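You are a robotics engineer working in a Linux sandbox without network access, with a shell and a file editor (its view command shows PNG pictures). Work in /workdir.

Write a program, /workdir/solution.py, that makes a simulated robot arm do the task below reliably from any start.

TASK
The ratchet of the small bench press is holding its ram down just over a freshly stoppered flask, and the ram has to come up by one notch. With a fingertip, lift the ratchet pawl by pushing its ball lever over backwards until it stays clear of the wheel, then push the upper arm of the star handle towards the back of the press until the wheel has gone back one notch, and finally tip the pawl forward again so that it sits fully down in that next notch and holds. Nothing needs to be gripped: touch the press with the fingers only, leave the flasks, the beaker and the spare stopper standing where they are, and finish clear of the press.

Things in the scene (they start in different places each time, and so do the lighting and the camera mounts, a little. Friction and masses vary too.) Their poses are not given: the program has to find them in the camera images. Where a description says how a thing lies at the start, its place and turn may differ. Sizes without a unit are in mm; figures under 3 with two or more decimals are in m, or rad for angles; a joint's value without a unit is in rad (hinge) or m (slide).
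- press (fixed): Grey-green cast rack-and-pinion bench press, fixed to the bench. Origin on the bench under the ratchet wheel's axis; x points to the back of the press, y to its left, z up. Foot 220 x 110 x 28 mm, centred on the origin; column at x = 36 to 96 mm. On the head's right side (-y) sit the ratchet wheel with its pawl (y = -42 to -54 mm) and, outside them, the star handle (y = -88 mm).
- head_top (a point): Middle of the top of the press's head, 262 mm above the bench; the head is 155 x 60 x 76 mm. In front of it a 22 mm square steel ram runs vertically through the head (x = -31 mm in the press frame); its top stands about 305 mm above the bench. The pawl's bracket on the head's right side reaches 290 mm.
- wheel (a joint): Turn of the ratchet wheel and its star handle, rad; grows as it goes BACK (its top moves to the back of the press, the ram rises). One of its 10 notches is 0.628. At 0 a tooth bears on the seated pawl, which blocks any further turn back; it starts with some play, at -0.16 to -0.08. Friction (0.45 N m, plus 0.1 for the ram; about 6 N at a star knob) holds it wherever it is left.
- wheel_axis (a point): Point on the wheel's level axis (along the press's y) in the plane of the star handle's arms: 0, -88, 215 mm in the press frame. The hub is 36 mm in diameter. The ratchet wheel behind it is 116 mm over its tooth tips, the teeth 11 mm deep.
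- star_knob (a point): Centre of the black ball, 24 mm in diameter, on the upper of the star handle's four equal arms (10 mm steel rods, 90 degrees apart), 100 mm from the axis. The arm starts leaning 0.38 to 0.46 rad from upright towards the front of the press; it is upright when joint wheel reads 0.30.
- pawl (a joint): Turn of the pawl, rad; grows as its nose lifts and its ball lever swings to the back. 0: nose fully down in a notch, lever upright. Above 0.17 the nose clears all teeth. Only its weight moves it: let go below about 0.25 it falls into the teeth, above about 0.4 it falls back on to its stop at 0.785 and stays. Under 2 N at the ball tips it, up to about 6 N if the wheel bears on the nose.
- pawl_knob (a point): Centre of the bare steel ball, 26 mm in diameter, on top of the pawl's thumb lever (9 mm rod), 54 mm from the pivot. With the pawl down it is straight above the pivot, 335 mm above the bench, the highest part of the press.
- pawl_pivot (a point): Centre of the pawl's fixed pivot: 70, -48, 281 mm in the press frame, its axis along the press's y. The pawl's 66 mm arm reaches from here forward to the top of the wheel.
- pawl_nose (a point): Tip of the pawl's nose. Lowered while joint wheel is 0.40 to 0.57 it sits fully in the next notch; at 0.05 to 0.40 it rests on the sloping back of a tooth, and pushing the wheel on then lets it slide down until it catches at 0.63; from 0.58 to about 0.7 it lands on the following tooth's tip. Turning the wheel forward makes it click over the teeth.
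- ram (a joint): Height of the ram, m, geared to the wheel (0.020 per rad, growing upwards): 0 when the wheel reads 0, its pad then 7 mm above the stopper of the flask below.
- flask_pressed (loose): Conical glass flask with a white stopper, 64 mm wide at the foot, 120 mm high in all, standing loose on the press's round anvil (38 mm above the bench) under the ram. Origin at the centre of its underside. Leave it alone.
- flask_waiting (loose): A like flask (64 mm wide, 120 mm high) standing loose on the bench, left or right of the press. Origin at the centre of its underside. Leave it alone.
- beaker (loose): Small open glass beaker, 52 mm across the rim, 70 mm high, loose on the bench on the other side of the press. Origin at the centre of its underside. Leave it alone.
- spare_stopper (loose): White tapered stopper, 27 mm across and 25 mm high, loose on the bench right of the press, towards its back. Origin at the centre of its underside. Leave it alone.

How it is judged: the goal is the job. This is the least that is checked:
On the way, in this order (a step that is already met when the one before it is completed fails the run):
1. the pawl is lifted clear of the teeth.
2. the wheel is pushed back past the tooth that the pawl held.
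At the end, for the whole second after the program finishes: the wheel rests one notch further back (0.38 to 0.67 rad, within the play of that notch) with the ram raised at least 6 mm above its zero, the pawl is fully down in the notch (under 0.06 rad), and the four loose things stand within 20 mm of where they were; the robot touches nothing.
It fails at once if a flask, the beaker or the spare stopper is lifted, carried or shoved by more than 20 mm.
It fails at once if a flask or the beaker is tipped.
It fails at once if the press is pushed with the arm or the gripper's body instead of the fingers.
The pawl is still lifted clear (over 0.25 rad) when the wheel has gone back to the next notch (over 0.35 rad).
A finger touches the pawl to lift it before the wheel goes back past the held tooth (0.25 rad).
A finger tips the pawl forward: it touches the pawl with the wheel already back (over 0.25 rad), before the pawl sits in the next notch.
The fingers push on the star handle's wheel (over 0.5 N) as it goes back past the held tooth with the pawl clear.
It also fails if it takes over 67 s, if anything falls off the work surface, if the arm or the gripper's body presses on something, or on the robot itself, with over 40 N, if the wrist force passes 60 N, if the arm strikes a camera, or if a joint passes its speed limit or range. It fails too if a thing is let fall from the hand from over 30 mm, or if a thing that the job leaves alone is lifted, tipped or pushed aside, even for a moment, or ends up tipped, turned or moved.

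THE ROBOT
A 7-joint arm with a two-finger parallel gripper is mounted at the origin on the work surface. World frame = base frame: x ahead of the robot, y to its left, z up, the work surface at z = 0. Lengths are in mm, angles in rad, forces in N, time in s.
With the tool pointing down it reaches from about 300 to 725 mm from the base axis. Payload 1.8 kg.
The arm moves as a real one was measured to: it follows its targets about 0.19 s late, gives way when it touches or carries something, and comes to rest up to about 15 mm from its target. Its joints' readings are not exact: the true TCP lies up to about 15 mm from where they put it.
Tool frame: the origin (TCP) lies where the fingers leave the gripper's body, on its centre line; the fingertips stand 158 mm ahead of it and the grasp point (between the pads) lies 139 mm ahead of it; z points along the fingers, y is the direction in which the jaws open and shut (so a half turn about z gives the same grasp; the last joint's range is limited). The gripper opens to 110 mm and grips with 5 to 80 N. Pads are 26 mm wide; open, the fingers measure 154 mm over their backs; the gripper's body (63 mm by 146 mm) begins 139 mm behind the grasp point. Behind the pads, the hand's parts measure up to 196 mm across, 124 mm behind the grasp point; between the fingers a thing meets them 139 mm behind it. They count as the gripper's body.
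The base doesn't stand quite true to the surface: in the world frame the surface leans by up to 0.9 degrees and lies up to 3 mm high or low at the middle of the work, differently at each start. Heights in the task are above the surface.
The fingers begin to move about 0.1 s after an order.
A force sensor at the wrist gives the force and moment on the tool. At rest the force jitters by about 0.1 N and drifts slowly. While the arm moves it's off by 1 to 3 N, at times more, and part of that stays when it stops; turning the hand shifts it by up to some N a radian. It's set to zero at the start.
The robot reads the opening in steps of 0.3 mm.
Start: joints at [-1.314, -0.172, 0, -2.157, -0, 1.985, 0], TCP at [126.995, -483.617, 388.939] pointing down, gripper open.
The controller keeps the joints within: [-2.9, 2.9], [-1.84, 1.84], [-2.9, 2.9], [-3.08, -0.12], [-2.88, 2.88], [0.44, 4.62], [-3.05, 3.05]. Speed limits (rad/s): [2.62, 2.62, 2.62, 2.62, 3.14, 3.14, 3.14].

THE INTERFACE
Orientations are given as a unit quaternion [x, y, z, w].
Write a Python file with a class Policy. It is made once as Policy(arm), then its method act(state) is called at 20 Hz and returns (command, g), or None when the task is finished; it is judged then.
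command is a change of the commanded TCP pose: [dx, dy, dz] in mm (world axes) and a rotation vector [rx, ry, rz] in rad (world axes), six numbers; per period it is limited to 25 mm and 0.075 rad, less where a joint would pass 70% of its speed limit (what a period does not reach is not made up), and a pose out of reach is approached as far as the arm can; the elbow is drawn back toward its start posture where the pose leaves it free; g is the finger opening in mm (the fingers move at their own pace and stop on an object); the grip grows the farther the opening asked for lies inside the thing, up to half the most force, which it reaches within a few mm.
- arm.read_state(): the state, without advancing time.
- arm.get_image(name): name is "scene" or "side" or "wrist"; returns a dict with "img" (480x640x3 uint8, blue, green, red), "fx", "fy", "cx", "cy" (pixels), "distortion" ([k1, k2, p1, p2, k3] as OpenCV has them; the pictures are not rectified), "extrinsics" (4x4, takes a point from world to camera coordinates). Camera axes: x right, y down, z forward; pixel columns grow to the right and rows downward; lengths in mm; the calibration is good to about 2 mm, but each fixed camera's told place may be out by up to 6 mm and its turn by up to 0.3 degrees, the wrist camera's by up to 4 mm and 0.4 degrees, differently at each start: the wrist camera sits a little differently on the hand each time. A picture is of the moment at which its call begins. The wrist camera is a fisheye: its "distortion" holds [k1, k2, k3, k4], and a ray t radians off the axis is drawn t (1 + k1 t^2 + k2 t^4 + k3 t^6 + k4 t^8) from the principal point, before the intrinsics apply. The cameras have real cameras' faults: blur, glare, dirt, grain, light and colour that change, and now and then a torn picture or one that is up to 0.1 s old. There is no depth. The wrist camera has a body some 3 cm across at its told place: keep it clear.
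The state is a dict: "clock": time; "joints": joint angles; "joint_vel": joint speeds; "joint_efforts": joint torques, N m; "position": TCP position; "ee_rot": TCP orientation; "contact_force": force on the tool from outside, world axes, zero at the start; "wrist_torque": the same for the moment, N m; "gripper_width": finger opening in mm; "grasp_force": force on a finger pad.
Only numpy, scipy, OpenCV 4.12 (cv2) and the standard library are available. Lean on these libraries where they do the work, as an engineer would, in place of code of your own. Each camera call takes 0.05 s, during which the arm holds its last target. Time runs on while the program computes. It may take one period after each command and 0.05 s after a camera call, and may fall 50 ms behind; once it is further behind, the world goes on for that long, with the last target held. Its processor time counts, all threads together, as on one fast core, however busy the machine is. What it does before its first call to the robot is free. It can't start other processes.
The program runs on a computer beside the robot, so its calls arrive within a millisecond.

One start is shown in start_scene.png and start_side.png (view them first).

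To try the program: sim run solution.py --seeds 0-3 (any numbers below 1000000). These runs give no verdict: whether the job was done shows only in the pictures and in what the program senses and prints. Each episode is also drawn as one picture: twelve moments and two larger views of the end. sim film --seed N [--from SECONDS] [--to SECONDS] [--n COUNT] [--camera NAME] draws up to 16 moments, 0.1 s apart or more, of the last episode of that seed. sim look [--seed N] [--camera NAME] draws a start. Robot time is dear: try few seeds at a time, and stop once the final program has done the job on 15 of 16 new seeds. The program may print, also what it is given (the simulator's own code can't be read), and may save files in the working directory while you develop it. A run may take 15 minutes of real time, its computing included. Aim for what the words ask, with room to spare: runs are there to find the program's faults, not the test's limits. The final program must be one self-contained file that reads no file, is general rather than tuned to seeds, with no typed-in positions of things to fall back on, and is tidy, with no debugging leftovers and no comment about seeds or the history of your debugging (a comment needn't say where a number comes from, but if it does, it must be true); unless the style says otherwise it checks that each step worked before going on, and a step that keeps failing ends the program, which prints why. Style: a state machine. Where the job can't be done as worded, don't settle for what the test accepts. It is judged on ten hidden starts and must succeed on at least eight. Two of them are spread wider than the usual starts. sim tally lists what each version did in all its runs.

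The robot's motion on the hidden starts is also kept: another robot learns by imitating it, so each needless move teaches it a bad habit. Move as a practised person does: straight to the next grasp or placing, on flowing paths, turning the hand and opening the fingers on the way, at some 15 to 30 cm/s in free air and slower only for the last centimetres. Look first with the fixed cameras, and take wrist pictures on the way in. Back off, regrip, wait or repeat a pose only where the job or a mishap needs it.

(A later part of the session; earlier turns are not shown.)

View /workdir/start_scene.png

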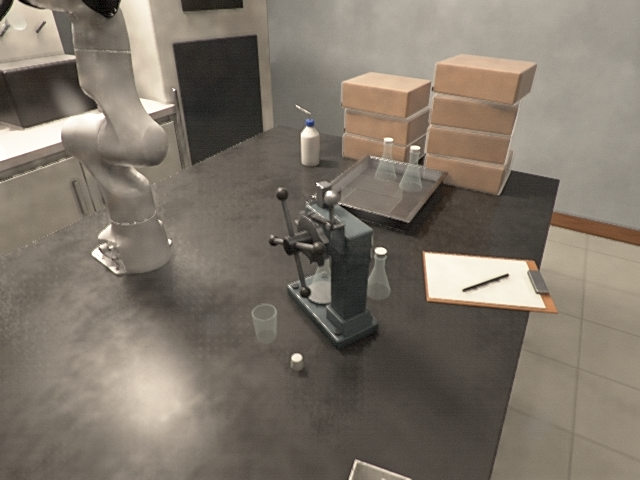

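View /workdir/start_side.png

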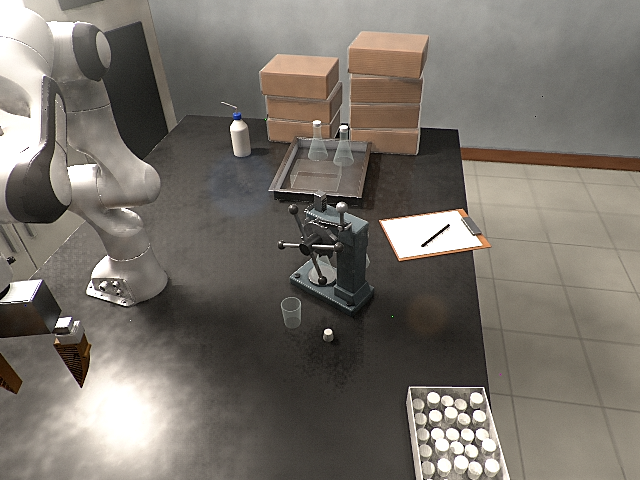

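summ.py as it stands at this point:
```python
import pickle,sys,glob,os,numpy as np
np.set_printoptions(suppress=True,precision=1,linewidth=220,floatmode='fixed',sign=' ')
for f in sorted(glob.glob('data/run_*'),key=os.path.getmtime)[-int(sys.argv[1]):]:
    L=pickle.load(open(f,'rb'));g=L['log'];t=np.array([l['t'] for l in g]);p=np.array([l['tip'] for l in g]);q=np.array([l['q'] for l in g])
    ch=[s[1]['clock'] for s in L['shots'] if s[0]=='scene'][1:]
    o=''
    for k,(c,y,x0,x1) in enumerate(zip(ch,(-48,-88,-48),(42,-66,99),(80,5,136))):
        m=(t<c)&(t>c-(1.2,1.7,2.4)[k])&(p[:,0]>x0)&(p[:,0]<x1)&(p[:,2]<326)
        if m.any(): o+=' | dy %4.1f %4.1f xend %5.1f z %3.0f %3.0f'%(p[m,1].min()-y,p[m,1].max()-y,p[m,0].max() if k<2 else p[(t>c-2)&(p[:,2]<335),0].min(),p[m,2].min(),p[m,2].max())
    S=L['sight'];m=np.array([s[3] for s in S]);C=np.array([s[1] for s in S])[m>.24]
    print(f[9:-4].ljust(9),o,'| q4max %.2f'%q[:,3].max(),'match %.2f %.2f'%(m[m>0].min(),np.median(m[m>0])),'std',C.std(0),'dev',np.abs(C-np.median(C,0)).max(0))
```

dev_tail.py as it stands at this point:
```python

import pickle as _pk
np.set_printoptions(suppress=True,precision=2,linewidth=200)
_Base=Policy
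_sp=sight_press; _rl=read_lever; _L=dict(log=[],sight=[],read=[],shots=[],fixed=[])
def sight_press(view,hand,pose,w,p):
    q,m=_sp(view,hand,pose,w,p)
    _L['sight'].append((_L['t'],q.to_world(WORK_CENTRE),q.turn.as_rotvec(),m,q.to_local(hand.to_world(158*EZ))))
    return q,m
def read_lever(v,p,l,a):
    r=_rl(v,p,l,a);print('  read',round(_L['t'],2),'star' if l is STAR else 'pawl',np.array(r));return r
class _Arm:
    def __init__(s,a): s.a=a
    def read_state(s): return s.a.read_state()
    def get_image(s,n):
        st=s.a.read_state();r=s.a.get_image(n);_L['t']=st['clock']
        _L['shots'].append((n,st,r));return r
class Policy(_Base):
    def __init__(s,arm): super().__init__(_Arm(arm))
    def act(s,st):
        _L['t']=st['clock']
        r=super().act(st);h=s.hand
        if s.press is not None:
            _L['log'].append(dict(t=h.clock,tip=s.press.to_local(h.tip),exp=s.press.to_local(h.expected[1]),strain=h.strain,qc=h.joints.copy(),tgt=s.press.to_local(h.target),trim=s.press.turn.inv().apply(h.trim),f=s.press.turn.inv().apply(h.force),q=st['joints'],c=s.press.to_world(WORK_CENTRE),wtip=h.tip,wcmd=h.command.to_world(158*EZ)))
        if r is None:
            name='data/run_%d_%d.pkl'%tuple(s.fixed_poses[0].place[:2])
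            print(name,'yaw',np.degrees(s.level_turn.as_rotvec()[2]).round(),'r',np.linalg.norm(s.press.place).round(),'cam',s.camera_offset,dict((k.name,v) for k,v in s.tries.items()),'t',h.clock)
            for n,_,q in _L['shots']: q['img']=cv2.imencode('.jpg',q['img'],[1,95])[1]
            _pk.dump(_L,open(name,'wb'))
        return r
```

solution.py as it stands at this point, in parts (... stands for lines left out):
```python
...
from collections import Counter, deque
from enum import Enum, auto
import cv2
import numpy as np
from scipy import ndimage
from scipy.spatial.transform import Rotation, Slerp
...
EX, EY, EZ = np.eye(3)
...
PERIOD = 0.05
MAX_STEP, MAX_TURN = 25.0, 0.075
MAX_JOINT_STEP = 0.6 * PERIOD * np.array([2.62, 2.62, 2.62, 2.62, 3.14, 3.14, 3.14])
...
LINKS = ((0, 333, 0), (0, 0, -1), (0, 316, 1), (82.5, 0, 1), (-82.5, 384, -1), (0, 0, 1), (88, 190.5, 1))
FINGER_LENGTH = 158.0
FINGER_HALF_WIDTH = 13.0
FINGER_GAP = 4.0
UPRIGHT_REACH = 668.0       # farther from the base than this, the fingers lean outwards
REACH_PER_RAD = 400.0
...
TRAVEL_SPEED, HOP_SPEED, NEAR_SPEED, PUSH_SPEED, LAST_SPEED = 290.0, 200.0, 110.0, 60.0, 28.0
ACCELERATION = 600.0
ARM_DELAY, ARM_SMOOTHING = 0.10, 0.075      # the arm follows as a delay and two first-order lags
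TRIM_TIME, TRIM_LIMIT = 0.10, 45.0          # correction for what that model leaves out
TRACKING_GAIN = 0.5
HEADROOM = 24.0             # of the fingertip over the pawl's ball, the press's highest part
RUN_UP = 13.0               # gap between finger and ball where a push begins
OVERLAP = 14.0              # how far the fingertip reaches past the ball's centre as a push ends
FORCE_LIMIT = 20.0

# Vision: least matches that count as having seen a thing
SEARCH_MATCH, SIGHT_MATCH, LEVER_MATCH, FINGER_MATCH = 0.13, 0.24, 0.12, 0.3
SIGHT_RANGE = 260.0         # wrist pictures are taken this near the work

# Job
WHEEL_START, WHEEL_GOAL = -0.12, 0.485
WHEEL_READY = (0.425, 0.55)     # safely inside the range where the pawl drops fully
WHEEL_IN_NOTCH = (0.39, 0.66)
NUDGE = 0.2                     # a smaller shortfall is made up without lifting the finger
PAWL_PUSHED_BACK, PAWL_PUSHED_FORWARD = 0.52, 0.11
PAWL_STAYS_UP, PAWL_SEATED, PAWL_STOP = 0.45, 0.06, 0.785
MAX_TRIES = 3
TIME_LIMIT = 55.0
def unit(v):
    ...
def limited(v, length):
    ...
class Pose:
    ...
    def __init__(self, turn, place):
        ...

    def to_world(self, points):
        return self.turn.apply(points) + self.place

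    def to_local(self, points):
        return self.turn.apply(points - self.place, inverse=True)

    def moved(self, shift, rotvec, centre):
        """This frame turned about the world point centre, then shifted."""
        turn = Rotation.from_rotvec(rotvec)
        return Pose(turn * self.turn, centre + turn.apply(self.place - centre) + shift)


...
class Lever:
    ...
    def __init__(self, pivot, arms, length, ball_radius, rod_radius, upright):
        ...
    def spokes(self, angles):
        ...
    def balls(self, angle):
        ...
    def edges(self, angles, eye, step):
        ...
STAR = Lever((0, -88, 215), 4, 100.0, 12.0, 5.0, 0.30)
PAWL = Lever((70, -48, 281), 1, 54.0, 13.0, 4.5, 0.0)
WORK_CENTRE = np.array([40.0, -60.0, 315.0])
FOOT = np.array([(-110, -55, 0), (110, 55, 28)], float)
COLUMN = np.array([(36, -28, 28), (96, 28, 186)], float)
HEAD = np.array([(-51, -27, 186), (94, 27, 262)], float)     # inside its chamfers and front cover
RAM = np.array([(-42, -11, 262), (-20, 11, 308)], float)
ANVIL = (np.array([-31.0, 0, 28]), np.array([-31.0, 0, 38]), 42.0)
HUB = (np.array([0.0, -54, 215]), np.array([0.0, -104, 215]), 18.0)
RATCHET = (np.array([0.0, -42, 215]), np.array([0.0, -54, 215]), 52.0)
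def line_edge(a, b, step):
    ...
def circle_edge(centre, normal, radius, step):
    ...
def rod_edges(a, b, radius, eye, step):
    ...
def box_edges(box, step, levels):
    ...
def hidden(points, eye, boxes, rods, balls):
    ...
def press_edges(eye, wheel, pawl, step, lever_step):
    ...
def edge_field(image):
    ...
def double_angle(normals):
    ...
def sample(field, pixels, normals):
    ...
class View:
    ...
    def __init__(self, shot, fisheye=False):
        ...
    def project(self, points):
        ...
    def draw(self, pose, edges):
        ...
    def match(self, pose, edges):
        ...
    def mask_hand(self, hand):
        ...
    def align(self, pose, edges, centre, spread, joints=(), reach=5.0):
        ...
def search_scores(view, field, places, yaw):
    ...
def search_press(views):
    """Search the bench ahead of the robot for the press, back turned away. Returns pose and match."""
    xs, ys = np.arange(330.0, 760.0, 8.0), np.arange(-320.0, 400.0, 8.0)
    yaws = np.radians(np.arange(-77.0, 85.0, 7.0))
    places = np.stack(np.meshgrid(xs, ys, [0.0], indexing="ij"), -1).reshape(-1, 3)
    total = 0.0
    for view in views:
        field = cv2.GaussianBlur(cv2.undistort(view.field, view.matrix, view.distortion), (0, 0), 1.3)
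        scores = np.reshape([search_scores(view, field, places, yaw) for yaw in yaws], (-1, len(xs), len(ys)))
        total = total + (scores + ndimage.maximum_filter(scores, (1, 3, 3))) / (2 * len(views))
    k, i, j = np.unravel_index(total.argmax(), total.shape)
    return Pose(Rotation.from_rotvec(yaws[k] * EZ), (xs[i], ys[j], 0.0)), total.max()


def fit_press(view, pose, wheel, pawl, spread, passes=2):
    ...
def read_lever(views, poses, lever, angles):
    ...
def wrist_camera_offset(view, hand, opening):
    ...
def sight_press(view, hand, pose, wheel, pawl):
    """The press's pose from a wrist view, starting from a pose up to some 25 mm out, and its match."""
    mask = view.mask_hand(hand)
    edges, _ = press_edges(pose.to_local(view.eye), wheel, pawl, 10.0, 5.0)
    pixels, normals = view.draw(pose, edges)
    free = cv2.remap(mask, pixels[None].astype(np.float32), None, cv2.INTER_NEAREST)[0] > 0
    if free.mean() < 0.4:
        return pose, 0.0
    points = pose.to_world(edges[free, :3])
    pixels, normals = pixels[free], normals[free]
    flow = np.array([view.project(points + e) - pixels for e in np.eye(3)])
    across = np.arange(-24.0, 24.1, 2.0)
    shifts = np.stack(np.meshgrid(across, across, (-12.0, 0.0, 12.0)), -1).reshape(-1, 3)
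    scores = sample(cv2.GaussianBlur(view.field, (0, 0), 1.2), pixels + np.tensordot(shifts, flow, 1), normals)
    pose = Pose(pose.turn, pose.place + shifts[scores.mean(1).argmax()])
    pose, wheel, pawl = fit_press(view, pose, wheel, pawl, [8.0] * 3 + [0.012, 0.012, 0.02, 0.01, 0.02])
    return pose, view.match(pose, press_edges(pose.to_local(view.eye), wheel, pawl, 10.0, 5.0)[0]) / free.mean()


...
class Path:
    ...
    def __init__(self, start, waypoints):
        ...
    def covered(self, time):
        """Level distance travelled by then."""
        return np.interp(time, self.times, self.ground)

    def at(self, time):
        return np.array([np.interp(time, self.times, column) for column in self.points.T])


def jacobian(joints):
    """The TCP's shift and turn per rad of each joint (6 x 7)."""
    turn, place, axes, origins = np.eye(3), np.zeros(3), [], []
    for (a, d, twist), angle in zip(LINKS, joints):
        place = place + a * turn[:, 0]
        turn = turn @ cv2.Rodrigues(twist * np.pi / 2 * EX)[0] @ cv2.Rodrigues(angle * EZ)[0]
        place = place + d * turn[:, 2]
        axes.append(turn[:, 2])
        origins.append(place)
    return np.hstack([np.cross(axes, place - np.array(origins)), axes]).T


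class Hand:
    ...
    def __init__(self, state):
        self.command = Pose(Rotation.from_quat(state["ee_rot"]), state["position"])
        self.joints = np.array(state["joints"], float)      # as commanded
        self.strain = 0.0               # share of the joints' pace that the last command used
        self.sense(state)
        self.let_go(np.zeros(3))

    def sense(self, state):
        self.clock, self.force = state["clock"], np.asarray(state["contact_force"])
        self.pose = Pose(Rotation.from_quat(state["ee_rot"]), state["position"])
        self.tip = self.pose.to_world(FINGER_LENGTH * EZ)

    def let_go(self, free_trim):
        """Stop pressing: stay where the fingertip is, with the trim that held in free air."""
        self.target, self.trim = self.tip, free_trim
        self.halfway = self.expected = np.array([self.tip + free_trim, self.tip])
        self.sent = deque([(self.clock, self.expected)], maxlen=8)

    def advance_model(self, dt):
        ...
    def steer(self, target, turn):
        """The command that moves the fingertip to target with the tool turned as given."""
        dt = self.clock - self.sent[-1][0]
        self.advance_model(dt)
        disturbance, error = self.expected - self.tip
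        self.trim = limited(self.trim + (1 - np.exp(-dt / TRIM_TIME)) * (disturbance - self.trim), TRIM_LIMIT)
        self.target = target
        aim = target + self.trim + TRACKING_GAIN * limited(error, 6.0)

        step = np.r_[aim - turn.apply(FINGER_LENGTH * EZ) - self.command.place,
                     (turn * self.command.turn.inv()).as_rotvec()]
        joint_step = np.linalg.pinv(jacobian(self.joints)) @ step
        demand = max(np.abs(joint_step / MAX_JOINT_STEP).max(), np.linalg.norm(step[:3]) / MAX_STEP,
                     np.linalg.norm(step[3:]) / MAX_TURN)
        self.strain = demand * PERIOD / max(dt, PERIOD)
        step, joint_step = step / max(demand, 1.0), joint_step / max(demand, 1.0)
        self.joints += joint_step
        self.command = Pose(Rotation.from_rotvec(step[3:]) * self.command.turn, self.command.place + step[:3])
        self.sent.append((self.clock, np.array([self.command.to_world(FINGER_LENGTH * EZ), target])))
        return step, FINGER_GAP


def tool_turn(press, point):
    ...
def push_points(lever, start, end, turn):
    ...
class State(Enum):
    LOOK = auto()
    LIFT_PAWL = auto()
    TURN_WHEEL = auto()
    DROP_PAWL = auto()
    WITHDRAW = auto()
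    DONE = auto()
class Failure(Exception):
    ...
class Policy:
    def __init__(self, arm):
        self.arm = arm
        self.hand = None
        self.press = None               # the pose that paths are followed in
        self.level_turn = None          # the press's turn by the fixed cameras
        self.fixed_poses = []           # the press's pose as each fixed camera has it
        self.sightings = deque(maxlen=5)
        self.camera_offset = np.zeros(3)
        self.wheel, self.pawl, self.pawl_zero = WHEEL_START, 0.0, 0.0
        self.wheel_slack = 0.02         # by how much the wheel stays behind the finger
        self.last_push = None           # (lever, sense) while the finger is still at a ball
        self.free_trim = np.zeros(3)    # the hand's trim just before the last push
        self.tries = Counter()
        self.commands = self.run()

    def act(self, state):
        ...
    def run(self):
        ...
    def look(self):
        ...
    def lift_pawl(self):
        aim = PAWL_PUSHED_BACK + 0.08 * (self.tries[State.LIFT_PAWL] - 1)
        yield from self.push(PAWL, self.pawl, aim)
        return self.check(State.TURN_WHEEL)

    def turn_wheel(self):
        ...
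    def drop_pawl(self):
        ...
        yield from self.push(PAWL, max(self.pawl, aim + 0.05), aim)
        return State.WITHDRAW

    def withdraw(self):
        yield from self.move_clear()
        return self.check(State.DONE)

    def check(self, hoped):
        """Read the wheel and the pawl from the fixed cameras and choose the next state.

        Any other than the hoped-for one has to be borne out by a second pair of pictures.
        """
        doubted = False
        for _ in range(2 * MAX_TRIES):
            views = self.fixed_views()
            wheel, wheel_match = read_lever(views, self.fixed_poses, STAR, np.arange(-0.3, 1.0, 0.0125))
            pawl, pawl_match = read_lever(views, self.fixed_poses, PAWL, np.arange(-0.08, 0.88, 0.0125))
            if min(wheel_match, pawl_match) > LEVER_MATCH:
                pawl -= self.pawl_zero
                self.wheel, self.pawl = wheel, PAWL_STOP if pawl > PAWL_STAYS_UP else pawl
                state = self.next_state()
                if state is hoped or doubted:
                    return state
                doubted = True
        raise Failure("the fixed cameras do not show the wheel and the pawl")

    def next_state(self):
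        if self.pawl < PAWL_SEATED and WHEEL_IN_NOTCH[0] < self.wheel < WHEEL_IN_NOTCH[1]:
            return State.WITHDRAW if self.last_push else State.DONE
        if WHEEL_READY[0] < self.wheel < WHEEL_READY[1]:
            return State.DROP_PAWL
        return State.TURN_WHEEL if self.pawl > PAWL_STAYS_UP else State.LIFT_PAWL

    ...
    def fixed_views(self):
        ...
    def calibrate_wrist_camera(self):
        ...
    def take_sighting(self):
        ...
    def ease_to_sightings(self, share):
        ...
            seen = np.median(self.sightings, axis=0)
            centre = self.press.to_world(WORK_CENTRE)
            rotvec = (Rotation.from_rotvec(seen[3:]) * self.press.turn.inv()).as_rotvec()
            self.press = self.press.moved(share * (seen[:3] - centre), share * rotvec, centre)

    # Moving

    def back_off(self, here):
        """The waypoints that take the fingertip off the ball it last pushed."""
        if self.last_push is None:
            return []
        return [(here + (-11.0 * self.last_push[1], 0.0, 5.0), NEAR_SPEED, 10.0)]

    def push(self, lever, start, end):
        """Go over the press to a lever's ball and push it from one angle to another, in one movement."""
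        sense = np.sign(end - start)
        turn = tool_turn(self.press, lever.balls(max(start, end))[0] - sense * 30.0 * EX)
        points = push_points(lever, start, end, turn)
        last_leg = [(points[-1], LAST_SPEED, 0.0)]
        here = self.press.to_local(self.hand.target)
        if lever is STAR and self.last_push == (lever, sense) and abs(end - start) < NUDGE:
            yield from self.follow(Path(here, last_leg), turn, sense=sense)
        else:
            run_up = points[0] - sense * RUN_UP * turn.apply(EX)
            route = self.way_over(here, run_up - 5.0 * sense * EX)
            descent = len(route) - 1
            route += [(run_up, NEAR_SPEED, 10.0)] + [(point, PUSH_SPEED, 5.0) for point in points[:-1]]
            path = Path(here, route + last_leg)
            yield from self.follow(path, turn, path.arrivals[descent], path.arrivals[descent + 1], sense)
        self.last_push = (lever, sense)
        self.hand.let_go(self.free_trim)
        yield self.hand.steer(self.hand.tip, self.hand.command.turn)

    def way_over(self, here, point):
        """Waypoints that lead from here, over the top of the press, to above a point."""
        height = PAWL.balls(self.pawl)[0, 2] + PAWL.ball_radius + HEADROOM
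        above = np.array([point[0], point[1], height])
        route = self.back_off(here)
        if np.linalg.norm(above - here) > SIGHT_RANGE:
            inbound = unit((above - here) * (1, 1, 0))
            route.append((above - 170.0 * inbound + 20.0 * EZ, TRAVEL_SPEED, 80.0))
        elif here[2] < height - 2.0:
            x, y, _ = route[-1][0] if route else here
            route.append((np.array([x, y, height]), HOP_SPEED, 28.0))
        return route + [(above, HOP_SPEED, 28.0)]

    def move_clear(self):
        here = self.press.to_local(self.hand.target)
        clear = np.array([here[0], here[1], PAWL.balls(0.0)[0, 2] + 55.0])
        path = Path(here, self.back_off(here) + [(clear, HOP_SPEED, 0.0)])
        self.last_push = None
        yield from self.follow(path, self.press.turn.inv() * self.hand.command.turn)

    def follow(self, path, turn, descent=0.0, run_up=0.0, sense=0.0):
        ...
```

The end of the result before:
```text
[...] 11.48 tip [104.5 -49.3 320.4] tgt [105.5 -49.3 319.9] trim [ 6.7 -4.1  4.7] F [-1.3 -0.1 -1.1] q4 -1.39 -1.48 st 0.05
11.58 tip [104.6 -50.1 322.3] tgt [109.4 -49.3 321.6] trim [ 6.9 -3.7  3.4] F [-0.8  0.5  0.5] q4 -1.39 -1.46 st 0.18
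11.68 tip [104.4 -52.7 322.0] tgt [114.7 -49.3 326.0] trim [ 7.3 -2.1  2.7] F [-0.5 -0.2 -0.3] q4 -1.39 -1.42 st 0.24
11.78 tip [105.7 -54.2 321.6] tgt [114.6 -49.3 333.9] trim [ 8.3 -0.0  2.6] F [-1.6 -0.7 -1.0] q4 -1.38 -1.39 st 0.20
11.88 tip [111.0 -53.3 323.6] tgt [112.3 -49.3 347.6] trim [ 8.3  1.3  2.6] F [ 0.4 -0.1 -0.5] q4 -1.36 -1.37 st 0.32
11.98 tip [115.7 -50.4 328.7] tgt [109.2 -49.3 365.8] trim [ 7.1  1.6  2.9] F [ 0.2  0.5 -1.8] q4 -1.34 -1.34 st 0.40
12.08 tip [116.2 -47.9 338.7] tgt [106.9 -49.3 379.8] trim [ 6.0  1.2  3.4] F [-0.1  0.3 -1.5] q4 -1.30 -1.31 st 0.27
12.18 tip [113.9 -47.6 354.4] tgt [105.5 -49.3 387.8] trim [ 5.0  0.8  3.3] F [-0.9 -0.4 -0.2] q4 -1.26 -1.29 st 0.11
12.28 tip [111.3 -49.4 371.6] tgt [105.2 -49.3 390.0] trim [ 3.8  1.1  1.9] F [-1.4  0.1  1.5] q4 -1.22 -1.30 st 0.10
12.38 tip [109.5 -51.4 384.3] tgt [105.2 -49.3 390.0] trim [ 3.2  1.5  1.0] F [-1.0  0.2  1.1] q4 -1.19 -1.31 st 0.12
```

```bash
cd /workdir; cat > prep.py <<'E'
from solution import *
import pickle,glob,os
for f in glob.glob('data/run_*'):
    o=f.replace('run_','set_')
    if os.path.exists(o) and os.path.getmtime(o)>os.path.getmtime(f): continue
    L=pickle.load(open(f,'rb'));sh=L['shots']
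    def dec(q): q=dict(q);q['img']=cv2.imdecode(q['img'],1);return q
    V=[View(dec(s[2])) for s in sh[:2]];pose,_=search_press(V)
    F=[fit_press(v,pose,WHEEL_START,0,[8,8,5,.006,.006,.05,.03,.001],3) for v in V];P=[x[0] for x in F]
    lev=Rotation.from_rotvec(np.mean([p.turn.as_rotvec() for p in P],0)*EZ);g=Pose(lev,np.mean([p.place for p in P],0)*(1,1,0))
    hand=lambda st:Pose(Rotation.from_quat(st['ee_rot']),st['position'])
    off,_=wrist_camera_offset(View(dec(sh[2][2]),True),hand(sh[2][1]),sh[2][1]['gripper_width'])
    w,p=np.mean([x[1] for x in F]),0;fr=[]
    for i,(n,st,q) in enumerate(sh[3:],3):
        if n=='scene':
            V=[View(dec(s[2])) for s in sh[i:i+2]]
            w=read_lever(V,P,STAR,np.arange(-.3,1,.0125))[0];p=read_lever(V,P,PAWL,np.arange(-.08,.88,.0125))[0];p=.785 if p>.45 else p
        if n=='wrist': fr.append((st,q,w,p))
    pickle.dump(dict(lev=lev.as_rotvec(),c=g.to_world(WORK_CENTRE),off=off,fr=fr,ref=np.median([s[1] for s in L['sight'] if s[3]>.24],0)),open(o,'wb'))
E
cat > ev.py <<'E'
from solution import *
import pickle,glob,sys,time
from multiprocessing import Pool
np.set_printoptions(suppress=True,precision=1,linewidth=220,floatmode='fixed',sign=' ')
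def one(f):
    d=pickle.load(open(f,'rb'));lev=Rotation.from_rotvec(d['lev']);R=[];t=time.process_time()
    for st,q,w,p in d['fr']:
        q['img']=cv2.imdecode(q['img'],1);v=View(q,True);h=Pose(Rotation.from_quat(st['ee_rot']),st['position']);v.eye=v.eye+h.turn.apply(d['off'])
        g=Pose(lev,d['c']-lev.apply(WORK_CENTRE));P,m=sight_press(v,h,g,w,p)
        if m>0:R.append(np.r_[lev.inv().apply(P.to_world(WORK_CENTRE)-d['ref']),np.degrees(P.turn.as_rotvec()-d['lev']),m*100,P.to_local(h.to_world(158*EZ)),st['clock']])
    return f,np.array(R),(time.process_time()-t)/len(d['fr']),lev.inv().apply(d['ref']-d['c'])
for f,R,t,o in Pool(4).map(one,sorted(glob.glob('data/set_*'))):
    e=R[:,:3]-np.median(R[:,:3],0);bad=np.abs(e).max(1)>4.5
    print(f,len(R),'init off',o,'med',np.median(R[:,:7],0),'p80',np.percentile(np.abs(e),80,0),'bad',bad.sum(),'%.3f'%t)
    if len(sys.argv)>1:
        for r in R[bad]:print('      ',r)
E
export OMP_NUM_THREADS=1 OPENBLAS_NUM_THREADS=1; python3 prep.py; python3 ev.py v
python3 - <<'E'
exec(open('ed.py').read())
rep('''    edges, _ = press_edges(pose.to_local(view.eye), wheel, pawl, 10.0, 5.0)
    pixels''','''    edges, _ = press_edges(pose.to_local(view.eye), wheel, pawl, 8.0, 4.0)
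    edges = edges[edges[:, 2] > HEAD[0, 2]]      # the upper parts alone: the lean is not known yet
    pixels''')
rep("np.arange(-24.0, 24.1, 2.0)","np.arange(-26.0, 26.1, 2.0)")
rep("(-12.0, 0.0, 12.0)","(-16.0, -8.0, 0.0, 8.0, 16.0)")
save()
E
python3 ev.py v
```

```text
data/set_445_155.pkl 46 init off [  3.8 -11.3   3.0] med [-0.2 -0.4  0.2 -0.7 -0.1  0.2 48.5] p80 [ 1.1  1.0  1.7] bad 0 0.038
data/set_502_55.pkl 38 init off [  0.5 -13.1   4.2] med [-0.0 -0.0  0.1 -0.7 -0.9 -0.5 50.4] p80 [ 2.0  2.1  1.0] bad 0 0.040
data/set_543_-70.pkl 42 init off [  6.7 -14.8   6.7] med [-0.0  0.0 -0.0 -0.2 -0.5 -0.6 54.2] p80 [ 1.2  1.1  2.0] bad 1 0.039
       [  9.6   1.2   0.0  -0.2  -0.3  -0.6  59.1  52.4 -63.2 352.7   9.4]
data/set_605_-106.pkl 34 init off [ -1.4 -11.8   3.5] med [-0.1  0.4 -0.2 -0.6 -1.1 -0.6 50.5] p80 [ 1.1  1.0  1.8] bad 3 0.032
       [  8.5   0.7   2.8  -0.6   0.0  -0.2  42.7  13.3 -50.6 347.0   3.5]
       [ -1.0  -0.2 -21.4  -0.1   0.4  -0.3  40.5  69.1 -48.7 342.0   5.2]
       [  6.2   0.4   1.3  -0.5   1.1  -0.1  50.7  18.8 -71.3 353.5   9.5]
data/set_642_69.pkl 28 init off [ 18.4   0.5   7.3] med [ 0.3  0.1 -0.0 -0.9 -0.4 -0.1 58.8] p80 [ 1.9  0.9  2.1] bad 4 0.034
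       [   1.8    2.0   -7.8   -2.1    0.0   -0.0   41.4  -31.4 -190.4  381.8    3.2]
       [  2.8  -3.9  -4.8   1.7  -0.7   0.2  43.8  -6.5 -85.1 374.1   3.7]
       [  2.8   0.0  -9.3  -0.6  -0.2  -1.0  50.3   0.7 -78.3 378.6   3.8]
       [  5.6   5.0  -3.2  -0.7   0.0  -0.1  54.1   5.7 -69.9 369.9   3.9]
data/set_445_155.pkl 38 init off [  3.8 -11.3   3.0] med [-0.3 -0.5  0.4 -0.7 -0.0  0.1 49.6] p80 [ 1.0  1.0  1.8] bad 1 0.035
       [ -2.7   0.4  -4.2  -0.3  -1.2  -1.3  51.0  29.0 -70.8 363.6   9.9]
data/set_502_55.pkl 32 init off [  0.5 -13.1   4.2] med [-0.5 -0.4  0.1 -0.6 -1.0 -0.5 50.8] p80 [ 1.4  1.2  1.0] bad 0 0.034
data/set_543_-70.pkl 38 init off [  6.7 -14.8   6.7] med [-0.3 -0.1 -0.1 -0.2 -0.5 -0.6 53.8] p80 [ 1.0  1.0  2.4] bad 0 0.035
data/set_605_-106.pkl 31 init off [ -1.4 -11.8   3.5] med [-0.1  0.3 -0.2 -0.7 -1.1 -0.6 50.3] p80 [ 1.1  0.9  1.7] bad 0 0.047
data/set_642_69.pkl 26 init off [ 18.4   0.5   7.3] med [ 0.2  0.1  0.1 -0.9 -0.4 -0.0 61.0] p80 [ 1.6  0.6  1.9] bad 3 0.029
       [   1.5    1.4   -6.9   -2.0   -0.1    0.0   38.7  -31.1 -189.5  381.4    3.2]
       [  2.8  -3.9  -4.8   1.7  -0.7   0.2  46.1  -6.5 -85.1 374.1   3.7]
       [  5.6   5.0  -3.2  -0.7   0.0  -0.1  61.8   5.7 -69.9 369.9   3.9]
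```

```bash
cd /workdir; python3 - <<'E'
exec(open('ed.py').read())
rep("np.arange(-26.0, 26.1, 2.0)","np.arange(-30.0, 30.1, 2.0)")
rep("up to some 25 mm out","up to 30 mm out")
rep("deque(maxlen=5)","deque(maxlen=9)")
rep('''def jacobian(joints):
    """The TCP's shift and turn per rad of each joint (6 x 7)."""''','''def kinematics(joints):
    """The TCP's pose, and its shift and turn per rad of each joint (6 x 7)."""''')
rep("    return np.hstack([np.cross(axes, place - np.array(origins)), axes]).T","    return Pose(Rotation.from_matrix(turn), place), np.hstack([np.cross(axes, place - np.array(origins)), axes]).T")
rep('''    def moved(self''','''    def step_to(self, other):
        """The shift and rotation vector that lead to another pose."""
        return np.r_[other.place - self.place, (other.turn * self.turn.inv()).as_rotvec()]

    def moved(self''')
between("        step = np.r_[aim","        self.sent.append",'''        step = self.command.step_to(Pose(turn, aim - turn.apply(FINGER_LENGTH * EZ)))
        posture, jacobian = kinematics(self.joints)
        inverse = np.linalg.pinv(jacobian)
        demand = max(np.abs(inverse @ step / MAX_JOINT_STEP).max(), np.linalg.norm(step[:3]) / MAX_STEP,
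                     np.linalg.norm(step[3:]) / MAX_TURN)
        self.strain = demand * PERIOD / max(dt, PERIOD)
        step /= max(demand, 1.0)
        self.command = self.command.moved(step[:3], step[3:], self.command.place)
        self.joints += inverse @ posture.step_to(self.command)
''')
rep("# as commanded","# a posture that gives the commanded pose")
save()
E
python3 - <<'E'
s=open('/workdir/summ.py').read()
s=s.replace("'match %.2f","'n1 %d'%sum(1 for s in S if s[0]<ch[0] and s[3]>.24),'match %.2f")
open('/workdir/summ.py','w').write(s)
s=open('/workdir/dev_tail.py').read()
s=s.replace("r=_rl(v,p,l,a);print('  read',round(_L['t'],2),'star' if l is STAR else 'pawl',np.array(r));return r","r=_rl(v,p,l,a);print('%s%.2f(%.2f)'%('| t%.1f W'%_L['t'] if l is STAR else 'P',*r),end=' ');return r")
open('/workdir/dev_tail.py','w').write(s)
E
cat solution.py dev_tail.py > dev.py; sim run dev.py --seeds 5-11 | grep -v 'drawn\|printed'; python3 summ.py 7; export OMP_NUM_THREADS=1 OPENBLAS_NUM_THREADS=1; python3 prep.py; python3 ev.py v
```

```text
seed 5: ran (14.66 s, 0.51 s of it while the program computed)
  peaks (forces smoothed over 0.04 s; joint_speed as a share of its limit): {'wrist_N': 7.91, 'joint_speed': 0.36}
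    P0.00(0.49) | t5.2 W-0.16(0.39) P0.77(0.22) | t9.1 W0.48(0.39) P0.79(0.43) | t13.3 W0.48(0.40) P-0.01(0.47) Done: wheel at 0.48 rad, pawl at -0.01 rad.
    data/run_474_208.pkl yaw -17.0 r 530.0 cam [-3.74 -1.05 -1.47] {'LOOK': 1, 'LIFT_PAWL': 1, 'TURN_WHEEL': 1, 'DROP_PAWL': 1, 'WITHDRAW': 1} t 13.2583
seed 6: ran (13.7 s, 0.5 s of it while the program computed)
  peaks (forces smoothed over 0.04 s; joint_speed as a share of its limit): {'wrist_N': 7.72, 'joint_speed': 0.39}
    P-0.02(0.53) | t4.7 W-0.09(0.39) P0.78(0.23) | t8.1 W0.49(0.36) P0.81(0.30) | t12.3 W0.49(0.36) P-0.02(0.49) Done: wheel at 0.49 rad, pawl at 0.00 rad.
    data/run_587_-17.pkl yaw -22.0 r 595.0 cam [ 1.59 -1.31  3.39] {'LOOK': 1, 'LIFT_PAWL': 1, 'TURN_WHEEL': 1, 'DROP_PAWL': 1, 'WITHDRAW': 1} t 12.25
seed 7: ran (14.38 s, 0.43 s of it while the program computed)
  peaks (forces smoothed over 0.04 s; joint_speed as a share of its limit): {'wrist_N': 7.4, 'joint_speed': 0.34}
    P-0.01(0.44) | t5.2 W-0.15(0.38) P0.78(0.39) | t8.9 W0.49(0.41) P0.79(0.44) | t13.0 W0.49(0.39) P-0.02(0.42) Done: wheel at 0.49 rad, pawl at -0.01 rad.
    data/run_615_179.pkl yaw -10.0 r 653.0 cam [1.46 1.03 0.34] {'LOOK': 1, 'LIFT_PAWL': 1, 'TURN_WHEEL': 1, 'DROP_PAWL': 1, 'WITHDRAW': 1} t 12.9833
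seed 8: ran (14.33 s, 0.53 s of it while the program computed)
  peaks (forces smoothed over 0.04 s; joint_speed as a share of its limit): {'wrist_N': 7.29, 'joint_speed': 0.41}
    P0.01(0.38) | t5.2 W-0.11(0.34) P0.66(0.24) | t8.8 W0.48(0.42) P0.81(0.34) | t13.0 W0.48(0.41) P0.01(0.33) Done: wheel at 0.48 rad, pawl at -0.00 rad.
    data/run_480_200.pkl yaw 12.0 r 524.0 cam [1.15 1.1  0.79] {'LOOK': 1, 'LIFT_PAWL': 1, 'TURN_WHEEL': 1, 'DROP_PAWL': 1, 'WITHDRAW': 1} t 12.9333
seed 9: ran (14.96 s, 0.46 s of it while the program computed)
  peaks (forces smoothed over 0.04 s; joint_speed as a share of its limit): {'wrist_N': 9.08, 'joint_speed': 0.27}
    P0.00(0.45) | t5.1 W-0.11(0.34) P0.58(0.15) | t9.1 W0.46(0.33) P0.78(0.42) | t13.5 W0.46(0.38) P0.01(0.42) Done: wheel at 0.46 rad, pawl at 0.01 rad.
    data/run_580_69.pkl yaw 45.0 r 602.0 cam [-0.43 -1.65  0.29] {'LOOK': 1, 'LIFT_PAWL': 1, 'TURN_WHEEL': 1, 'DROP_PAWL': 1, 'WITHDRAW': 1} t 13.4917
seed 10: ran (13.67 s, 0.42 s of it while the program computed)
  peaks (forces smoothed over 0.04 s; joint_speed as a share of its limit): {'wrist_N': 8.54, 'joint_speed': 0.27}
    P0.00(0.43) | t4.7 W-0.12(0.42) P0.79(0.29) | t8.2 W0.49(0.41) P0.79(0.25) | t12.3 W0.49(0.40) P-0.01(0.41) Done: wheel at 0.49 rad, pawl at -0.01 rad.
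    data/run_623_-106.pkl yaw 4.0 r 642.0 cam [ 1.99  2.57 -1.76] {'LOOK': 1, 'LIFT_PAWL': 1, 'TURN_WHEEL': 1, 'DROP_PAWL': 1, 'WITHDRAW': 1} t 12.2667
seed 11: ran (14.3 s, 0.5 s of it while the program computed)
  peaks (forces smoothed over 0.04 s; joint_speed as a share of its limit): {'wrist_N': 8.7, 'joint_speed': 0.43}
    P0.00(0.36) | t4.9 W-0.15(0.41) P0.78(0.22) | t8.7 W0.49(0.36) P0.78(0.22) | t12.9 W0.49(0.37) P-0.01(0.33) Done: wheel at 0.49 rad, pawl at -0.01 rad.
    data/run_552_109.pkl yaw -27.0 r 581.0 cam [ 3.94 -1.77 -2.13] {'LOOK': 1, 'LIFT_PAWL': 1, 'TURN_WHEEL': 1, 'DROP_PAWL': 1, 'WITHDRAW': 1} t 12.9
7 run
480_200    | dy -1.3  0.1 xend  70.9 z 313 316 | dy  2.1  2.9 xend  -5.9 z 289 300 | dy -7.2 -1.0 xend 102.7 z 304 325 | q4max -1.20 n1 8 match 0.38 0.52 std [ 0.6  1.4  4.3] dev [  2.0   3.6  21.4]
587_-17    | dy -1.0  0.4 xend  70.8 z 314 318 | dy  0.8  1.9 xend  -5.3 z 291 301 | dy -4.8  0.7 xend 104.1 z 309 324 | q4max -1.04 n1 8 match 0.27 0.44 std [ 1.1  1.1  6.5] dev [  3.6   3.1  26.5]
615_179    | dy -0.3  1.2 xend  70.5 z 313 316 | dy  0.4  2.0 xend  -6.0 z 288 300 | dy -4.4  1.5 xend 103.7 z 314 326 | q4max -1.05 n1 8 match 0.35 0.50 std [ 1.0  2.2  4.2] dev [  3.8  11.5  21.9]
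474_208    | dy -4.1  1.1 xend  70.3 z 313 316 | dy  0.4  1.5 xend  -5.9 z 287 300 | dy -3.5  1.6 xend 101.5 z 302 326 | q4max -1.46 n1 9 match 0.26 0.49 std [ 1.1  0.7  2.2] dev [ 3.0  2.4  9.1]
552_109    | dy -2.9  0.8 xend  69.7 z 313 317 | dy -0.1  2.3 xend  -6.0 z 289 300 | dy -3.5  0.6 xend 103.0 z 304 326 | q4max -1.13 n1 10 match 0.33 0.55 std [ 1.0  2.0  2.1] dev [ 2.2  6.0  5.1]
623_-106   | dy -3.5  2.1 xend  71.0 z 308 318 | dy  0.3  2.2 xend  -5.9 z 292 302 | dy -5.5 -1.0 xend 104.8 z 320 326 | q4max -1.00 n1 8 match 0.34 0.51 std [ 1.2  0.9  2.5] dev [ 4.0  2.3  5.6]
580_69     | dy -3.7  3.7 xend  69.5 z 310 319 | dy -2.3  3.7 xend  -6.1 z 292 301 | dy -5.7 -0.2 xend 102.8 z 309 326 | q4max -1.03 n1 7 match 0.42 0.49 std [ 1.3  1.7  1.9] dev [ 4.6  6.3  4.4]
data/set_445_155.pkl 38 init off [  3.8 -11.3   3.0] med [-0.3 -0.5  0.4 -0.7 -0.0  0.1 49.6] p80 [ 1.0  1.0  1.8] bad 1 0.038
       [ -2.7   0.4  -4.2  -0.3  -1.2  -1.3  51.0  29.0 -70.8 363.6   9.9]
data/set_474_208.pkl 29 init off [10.7 -5.1  5.6] med [-0.4 -0.0  0.1  0.4 -0.9 -1.0 50.4] p80 [ 1.4  0.7  2.0] bad 1 0.033
       [  2.5   0.7  -8.7   0.4  -0.1  -1.0  49.2   9.8 -82.0 380.1   3.8]
data/set_480_200.pkl 25 init off [ 7.4 -2.6  2.3] med [-0.0 -0.0  0.3 -1.0 -0.6  0.1 55.5] p80 [ 0.6  1.4  1.2] bad 0 0.034
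data/set_502_55.pkl 32 init off [  0.5 -13.1   4.2] med [-0.5 -0.4  0.1 -0.6 -1.0 -0.5 50.8] p80 [ 1.4  1.2  1.0] bad 0 0.036
data/set_543_-70.pkl 38 init off [  6.7 -14.8   6.7] med [-0.3 -0.1 -0.1 -0.2 -0.5 -0.6 53.8] p80 [ 1.0  1.0  2.4] bad 0 0.035
data/set_552_109.pkl 27 init off [ 9.7  3.3  2.4] med [ 0.5  0.2 -0.6 -1.1 -1.2 -0.6 57.2] p80 [ 1.6  1.6  2.6] bad 1 0.033
       [   1.5   -5.9    4.1   -1.0   -0.9   -0.8   34.9  -11.9 -181.8  375.7    3.0]
data/set_580_69.pkl 31 init off [  1.4 -19.7   2.6] med [-0.3 -0.6  0.3 -1.3 -0.4 -1.1 49.5] p80 [ 1.3  1.3  2.5] bad 2 0.034
       [  4.6  -1.9   0.6  -1.2  -1.4  -0.4  48.4 -11.1 -32.4 374.9   3.7]
       [ -6.4  -2.6  -0.9  -1.3  -0.1  -0.9  56.2  26.9 -62.5 362.4   6.2]
data/set_587_-17.pkl 27 init off [11.2 -7.6  5.6] med [ 0.2  0.2  0.3 -0.7 -0.1 -0.4 45.2] p80 [ 0.8  0.8  1.6] bad 0 0.036
data/set_605_-106.pkl 31 init off [ -1.4 -11.8   3.5] med [-0.1  0.3 -0.2 -0.7 -1.1 -0.6 50.3] p80 [ 1.1  0.9  1.7] bad 0 0.036
data/set_615_179.pkl 27 init off [12.1 -9.5  7.8] med [ 0.1 -0.1  0.0  0.0 -1.2 -0.1 52.7] p80 [ 1.0  0.7  2.4] bad 2 0.033
       [  1.3  -1.6   5.1   0.3  -1.1   0.2  51.2   8.7 -57.9 361.3   4.0]
       [  2.9  12.5 -22.9  -1.8  -1.1  -0.1  47.7  24.9 -91.4 378.7  10.1]
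data/set_623_-106.pkl 29 init off [  5.3 -18.1   3.2] med [-0.1 -0.0 -0.0 -0.7 -0.0 -0.5 51.4] p80 [ 1.2  1.0  3.8] bad 5 0.032
       [  0.6  -0.8   5.0  -0.7   0.2  -0.2  47.3  -6.8 -50.6 366.3   3.3]
       [ -0.3  -0.1   5.5  -0.7  -0.2  -0.5  52.7  20.4 -44.4 352.8   3.5]
       [  0.2  -0.0   5.1  -0.6   0.0  -0.6  61.4  24.2 -45.3 338.9   3.6]
       [  0.7  -0.0   5.1  -0.7  -0.0  -0.7  57.0  45.2 -55.0 356.2   5.6]
       [  0.7  -0.9   4.9  -0.8   0.5  -0.2  53.7  19.9 -64.9 354.4   5.9]
data/set_642_69.pkl 26 init off [ 18.4   0.5   7.3] med [ 0.2  0.1  0.1 -0.9 -0.4 -0.0 61.0] p80 [ 1.6  0.6  1.9] bad 3 0.032
       [   1.5    1.4   -6.9   -2.0   -0.1    0.0   38.7  -31.1 -189.5  381.4    3.2]
       [  2.8  -3.9  -4.8   1.7  -0.7   0.2  46.1  -6.5 -85.1 374.1   3.7]
       [  5.6   5.0  -3.2  -0.7   0.0  -0.1  61.8   5.7 -69.9 369.9   3.9]
```

```bash
cd /workdir; python3 - <<'E'
exec(open('ed.py').read())
between("    def back_off(self","    def push(self","")
rep('''        self.hand.let_go(self.free_trim)
        yield self.hand.steer(self.hand.tip, self.hand.command.turn)
''','''        hand, along = self.hand, self.press.turn.apply(sense * EX)
        hand.let_go(hand.trim - along * ((hand.trim - self.free_trim) @ along))
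        yield hand.steer(hand.tip - RELEASE * along, hand.command.turn)
''')
rep('''Stop pressing: stay where the fingertip is, with the trim that held in free air."""
        self.target, self.trim = self.tip, free_trim
        self.halfway = self.expected = np.array([self.tip + free_trim, self.tip])''','''Stop pressing: start afresh from where the fingertip is, with the given trim."""
        self.target, self.trim = self.tip, trim
        self.halfway = self.expected = np.array([self.tip + trim, self.tip])''')
rep("def let_go(self, free_trim)","def let_go(self, trim)")
rep("OVERLAP = 14.0","RELEASE = 7.0               # how far the finger comes off a ball after a push\nOVERLAP = 14.0")
rep("        route = self.back_off(here)\n","        route = []\n")
rep('''            x, y, _ = route[-1][0] if route else here
            route.append((np.array([x, y, height]), HOP_SPEED, 28.0))''','''            route.append((np.array([here[0], here[1], height]), HOP_SPEED, 28.0))''')
rep("self.back_off(here) + [(clear","[(clear")
between("    def check(self, hoped)","    def next_state",'''    def check(self, hoped):
        """Read the wheel and the pawl from the fixed cameras and choose the next state.

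        Any other than the hoped-for one has to be borne out by a second pair of pictures.
        """
        state = None
        for _ in range(2 * MAX_TRIES):
            views = self.fixed_views()
            wheel, wheel_match = read_lever(views, self.fixed_poses, STAR, np.arange(-0.3, 1.0, 0.0125))
            pawl, pawl_match = read_lever(views, self.fixed_poses, PAWL, np.arange(-0.08, 0.88, 0.0125))
            if min(wheel_match, pawl_match) > LEVER_MATCH:
                pawl -= self.pawl_zero
                self.wheel, self.pawl = wheel, PAWL_STOP if pawl > PAWL_STAYS_UP else pawl
                previous, state = state, self.next_state()
                if state in (hoped, previous):
                    return state
        if self.last_push:
            return State.WITHDRAW       # the fingers may be in the way
        raise Failure("the fixed cameras do not show the wheel and the pawl clearly")

''')
rep("        return self.check(State.TURN_WHEEL)","        state = self.check(State.TURN_WHEEL)\n        return State.WITHDRAW if state is State.LIFT_PAWL else state")
rep("= 0.13, 0.24, 0.12, 0.3","= 0.10, 0.24, 0.12, 0.3")
rep("np.arange(-320.0, 400.0, 8.0)","np.arange(-320.0, 440.0, 8.0)")
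rep("np.arange(-77.0, 85.0, 7.0)","np.arange(-84.0, 92.0, 7.0)")
save()
E
cat > t7.py <<'E'
import pickle,glob,cv2,numpy as np
for f in sorted(glob.glob('data/run_*')):
    L=pickle.load(open(f,'rb'));g=L['log'];t=np.array([l['t'] for l in g]);c=np.array([l['c'] for l in g])
    ch=[s[1]['clock'] for s in L['shots'] if s[0]=='scene'][1:4];ref=np.median([s[1] for s in L['sight'] if s[3]>.24],0)
    o=[]
    for cam in('scene','side'):
        I=[cv2.GaussianBlur(cv2.imdecode(s[2]['img'],0).astype(np.float32),(0,0),1.5)[:,450:] for s in L['shots'] if s[0]==cam]
        I=[(i-i.mean())/i.std() for i in I];m=np.median(I,0);o+=[round(float(np.abs(i-m).mean(1).max()),2) for i in I]
    print(f,*[(c[np.searchsorted(t,x-(.4,.4,1.2)[k])]-ref).round(1) for k,x in enumerate(ch)],o)
E
python3 t7.py
```

```text
data/run_445_155.pkl [ 0.5 -0.9  1.7] [ 0.1 -1.6  0.6] [ 0.3  0.  -2.6] [0.07, 0.14, 0.05, 0.1, 0.19, 0.1, 0.12, 0.13]
data/run_474_208.pkl [ 0.9  0.2 -1.7] [-0.3 -0.4  0.3] [-0.5  0.7  0.1] [0.09, 0.11, 0.1, 0.12, 0.26, 0.05, 0.06, 0.08]
data/run_480_200.pkl [-0.3 -1.5  0.9] [ 0.2 -0.2 -0.1] [-0.4  1.5 -0.3] [0.15, 0.04, 0.08, 0.16, 0.04, 0.02, 0.02, 0.06]
data/run_502_55.pkl [ 0.1 -0.8  0.3] [-0.2 -1.3 -0.5] [-0.4 -0.6  0.3] [0.08, 0.1, 0.14, 0.23, 0.02, 0.01, 0.02, 0.03]
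data/run_543_-70.pkl [ 0.6 -0.5  2.1] [-0.8 -1.1 -0.1] [ 0.6 -0.   0.4] [0.63, 0.38, 0.29, 0.36, 0.02, 0.02, 0.01, 0.01]
data/run_552_109.pkl [ 0.2 -3.  -0.5] [ 0.7 -0.1 -0.2] [-0.6  1.3 -0.1] [0.34, 0.04, 0.19, 0.05, 1.33, 0.64, 1.43, 0.78]
data/run_580_69.pkl [-0.6 -0.1  2.7] [ 0.1 -1.2 -1.3] [-0.1  0.   0.1] [0.06, 0.25, 0.03, 0.03, 0.25, 0.12, 0.11, 0.25]
data/run_587_-17.pkl [-0.1 -0.8 -1. ] [ 0.1 -0.  -1.1] [-0.1  0.5  0.6] [0.07, 0.11, 0.06, 0.05, 0.23, 0.08, 0.06, 0.08]
data/run_605_-106.pkl [2.5 0.1 0.2] [ 0.1 -0.3 -0.8] [ 0.9 -0.   1.6] [0.05, 0.08, 0.11, 0.15, 0.06, 0.05, 0.03, 0.03]
data/run_615_179.pkl [ 0.3  0.6 -2.7] [ 0.1 -0.6  0.1] [-0.6  0.1  0.2] [0.04, 0.2, 0.06, 0.07, 0.18, 0.12, 0.09, 0.14]
data/run_623_-106.pkl [1.1 0.9 1.8] [ 0.4 -0.6  1.7] [-0.4  0.5 -0.3] [0.05, 0.01, 0.02, 0.02, 0.43, 0.52, 0.6, 0.7]
data/run_642_69.pkl [-0.7 -0.6 -0.1] [ 0.3 -0.2 -0.1] [ 1.1 -0.5  0.4] [0.2, 0.06, 0.25, 0.06, 0.29, 0.2, 0.23, 0.18]
```

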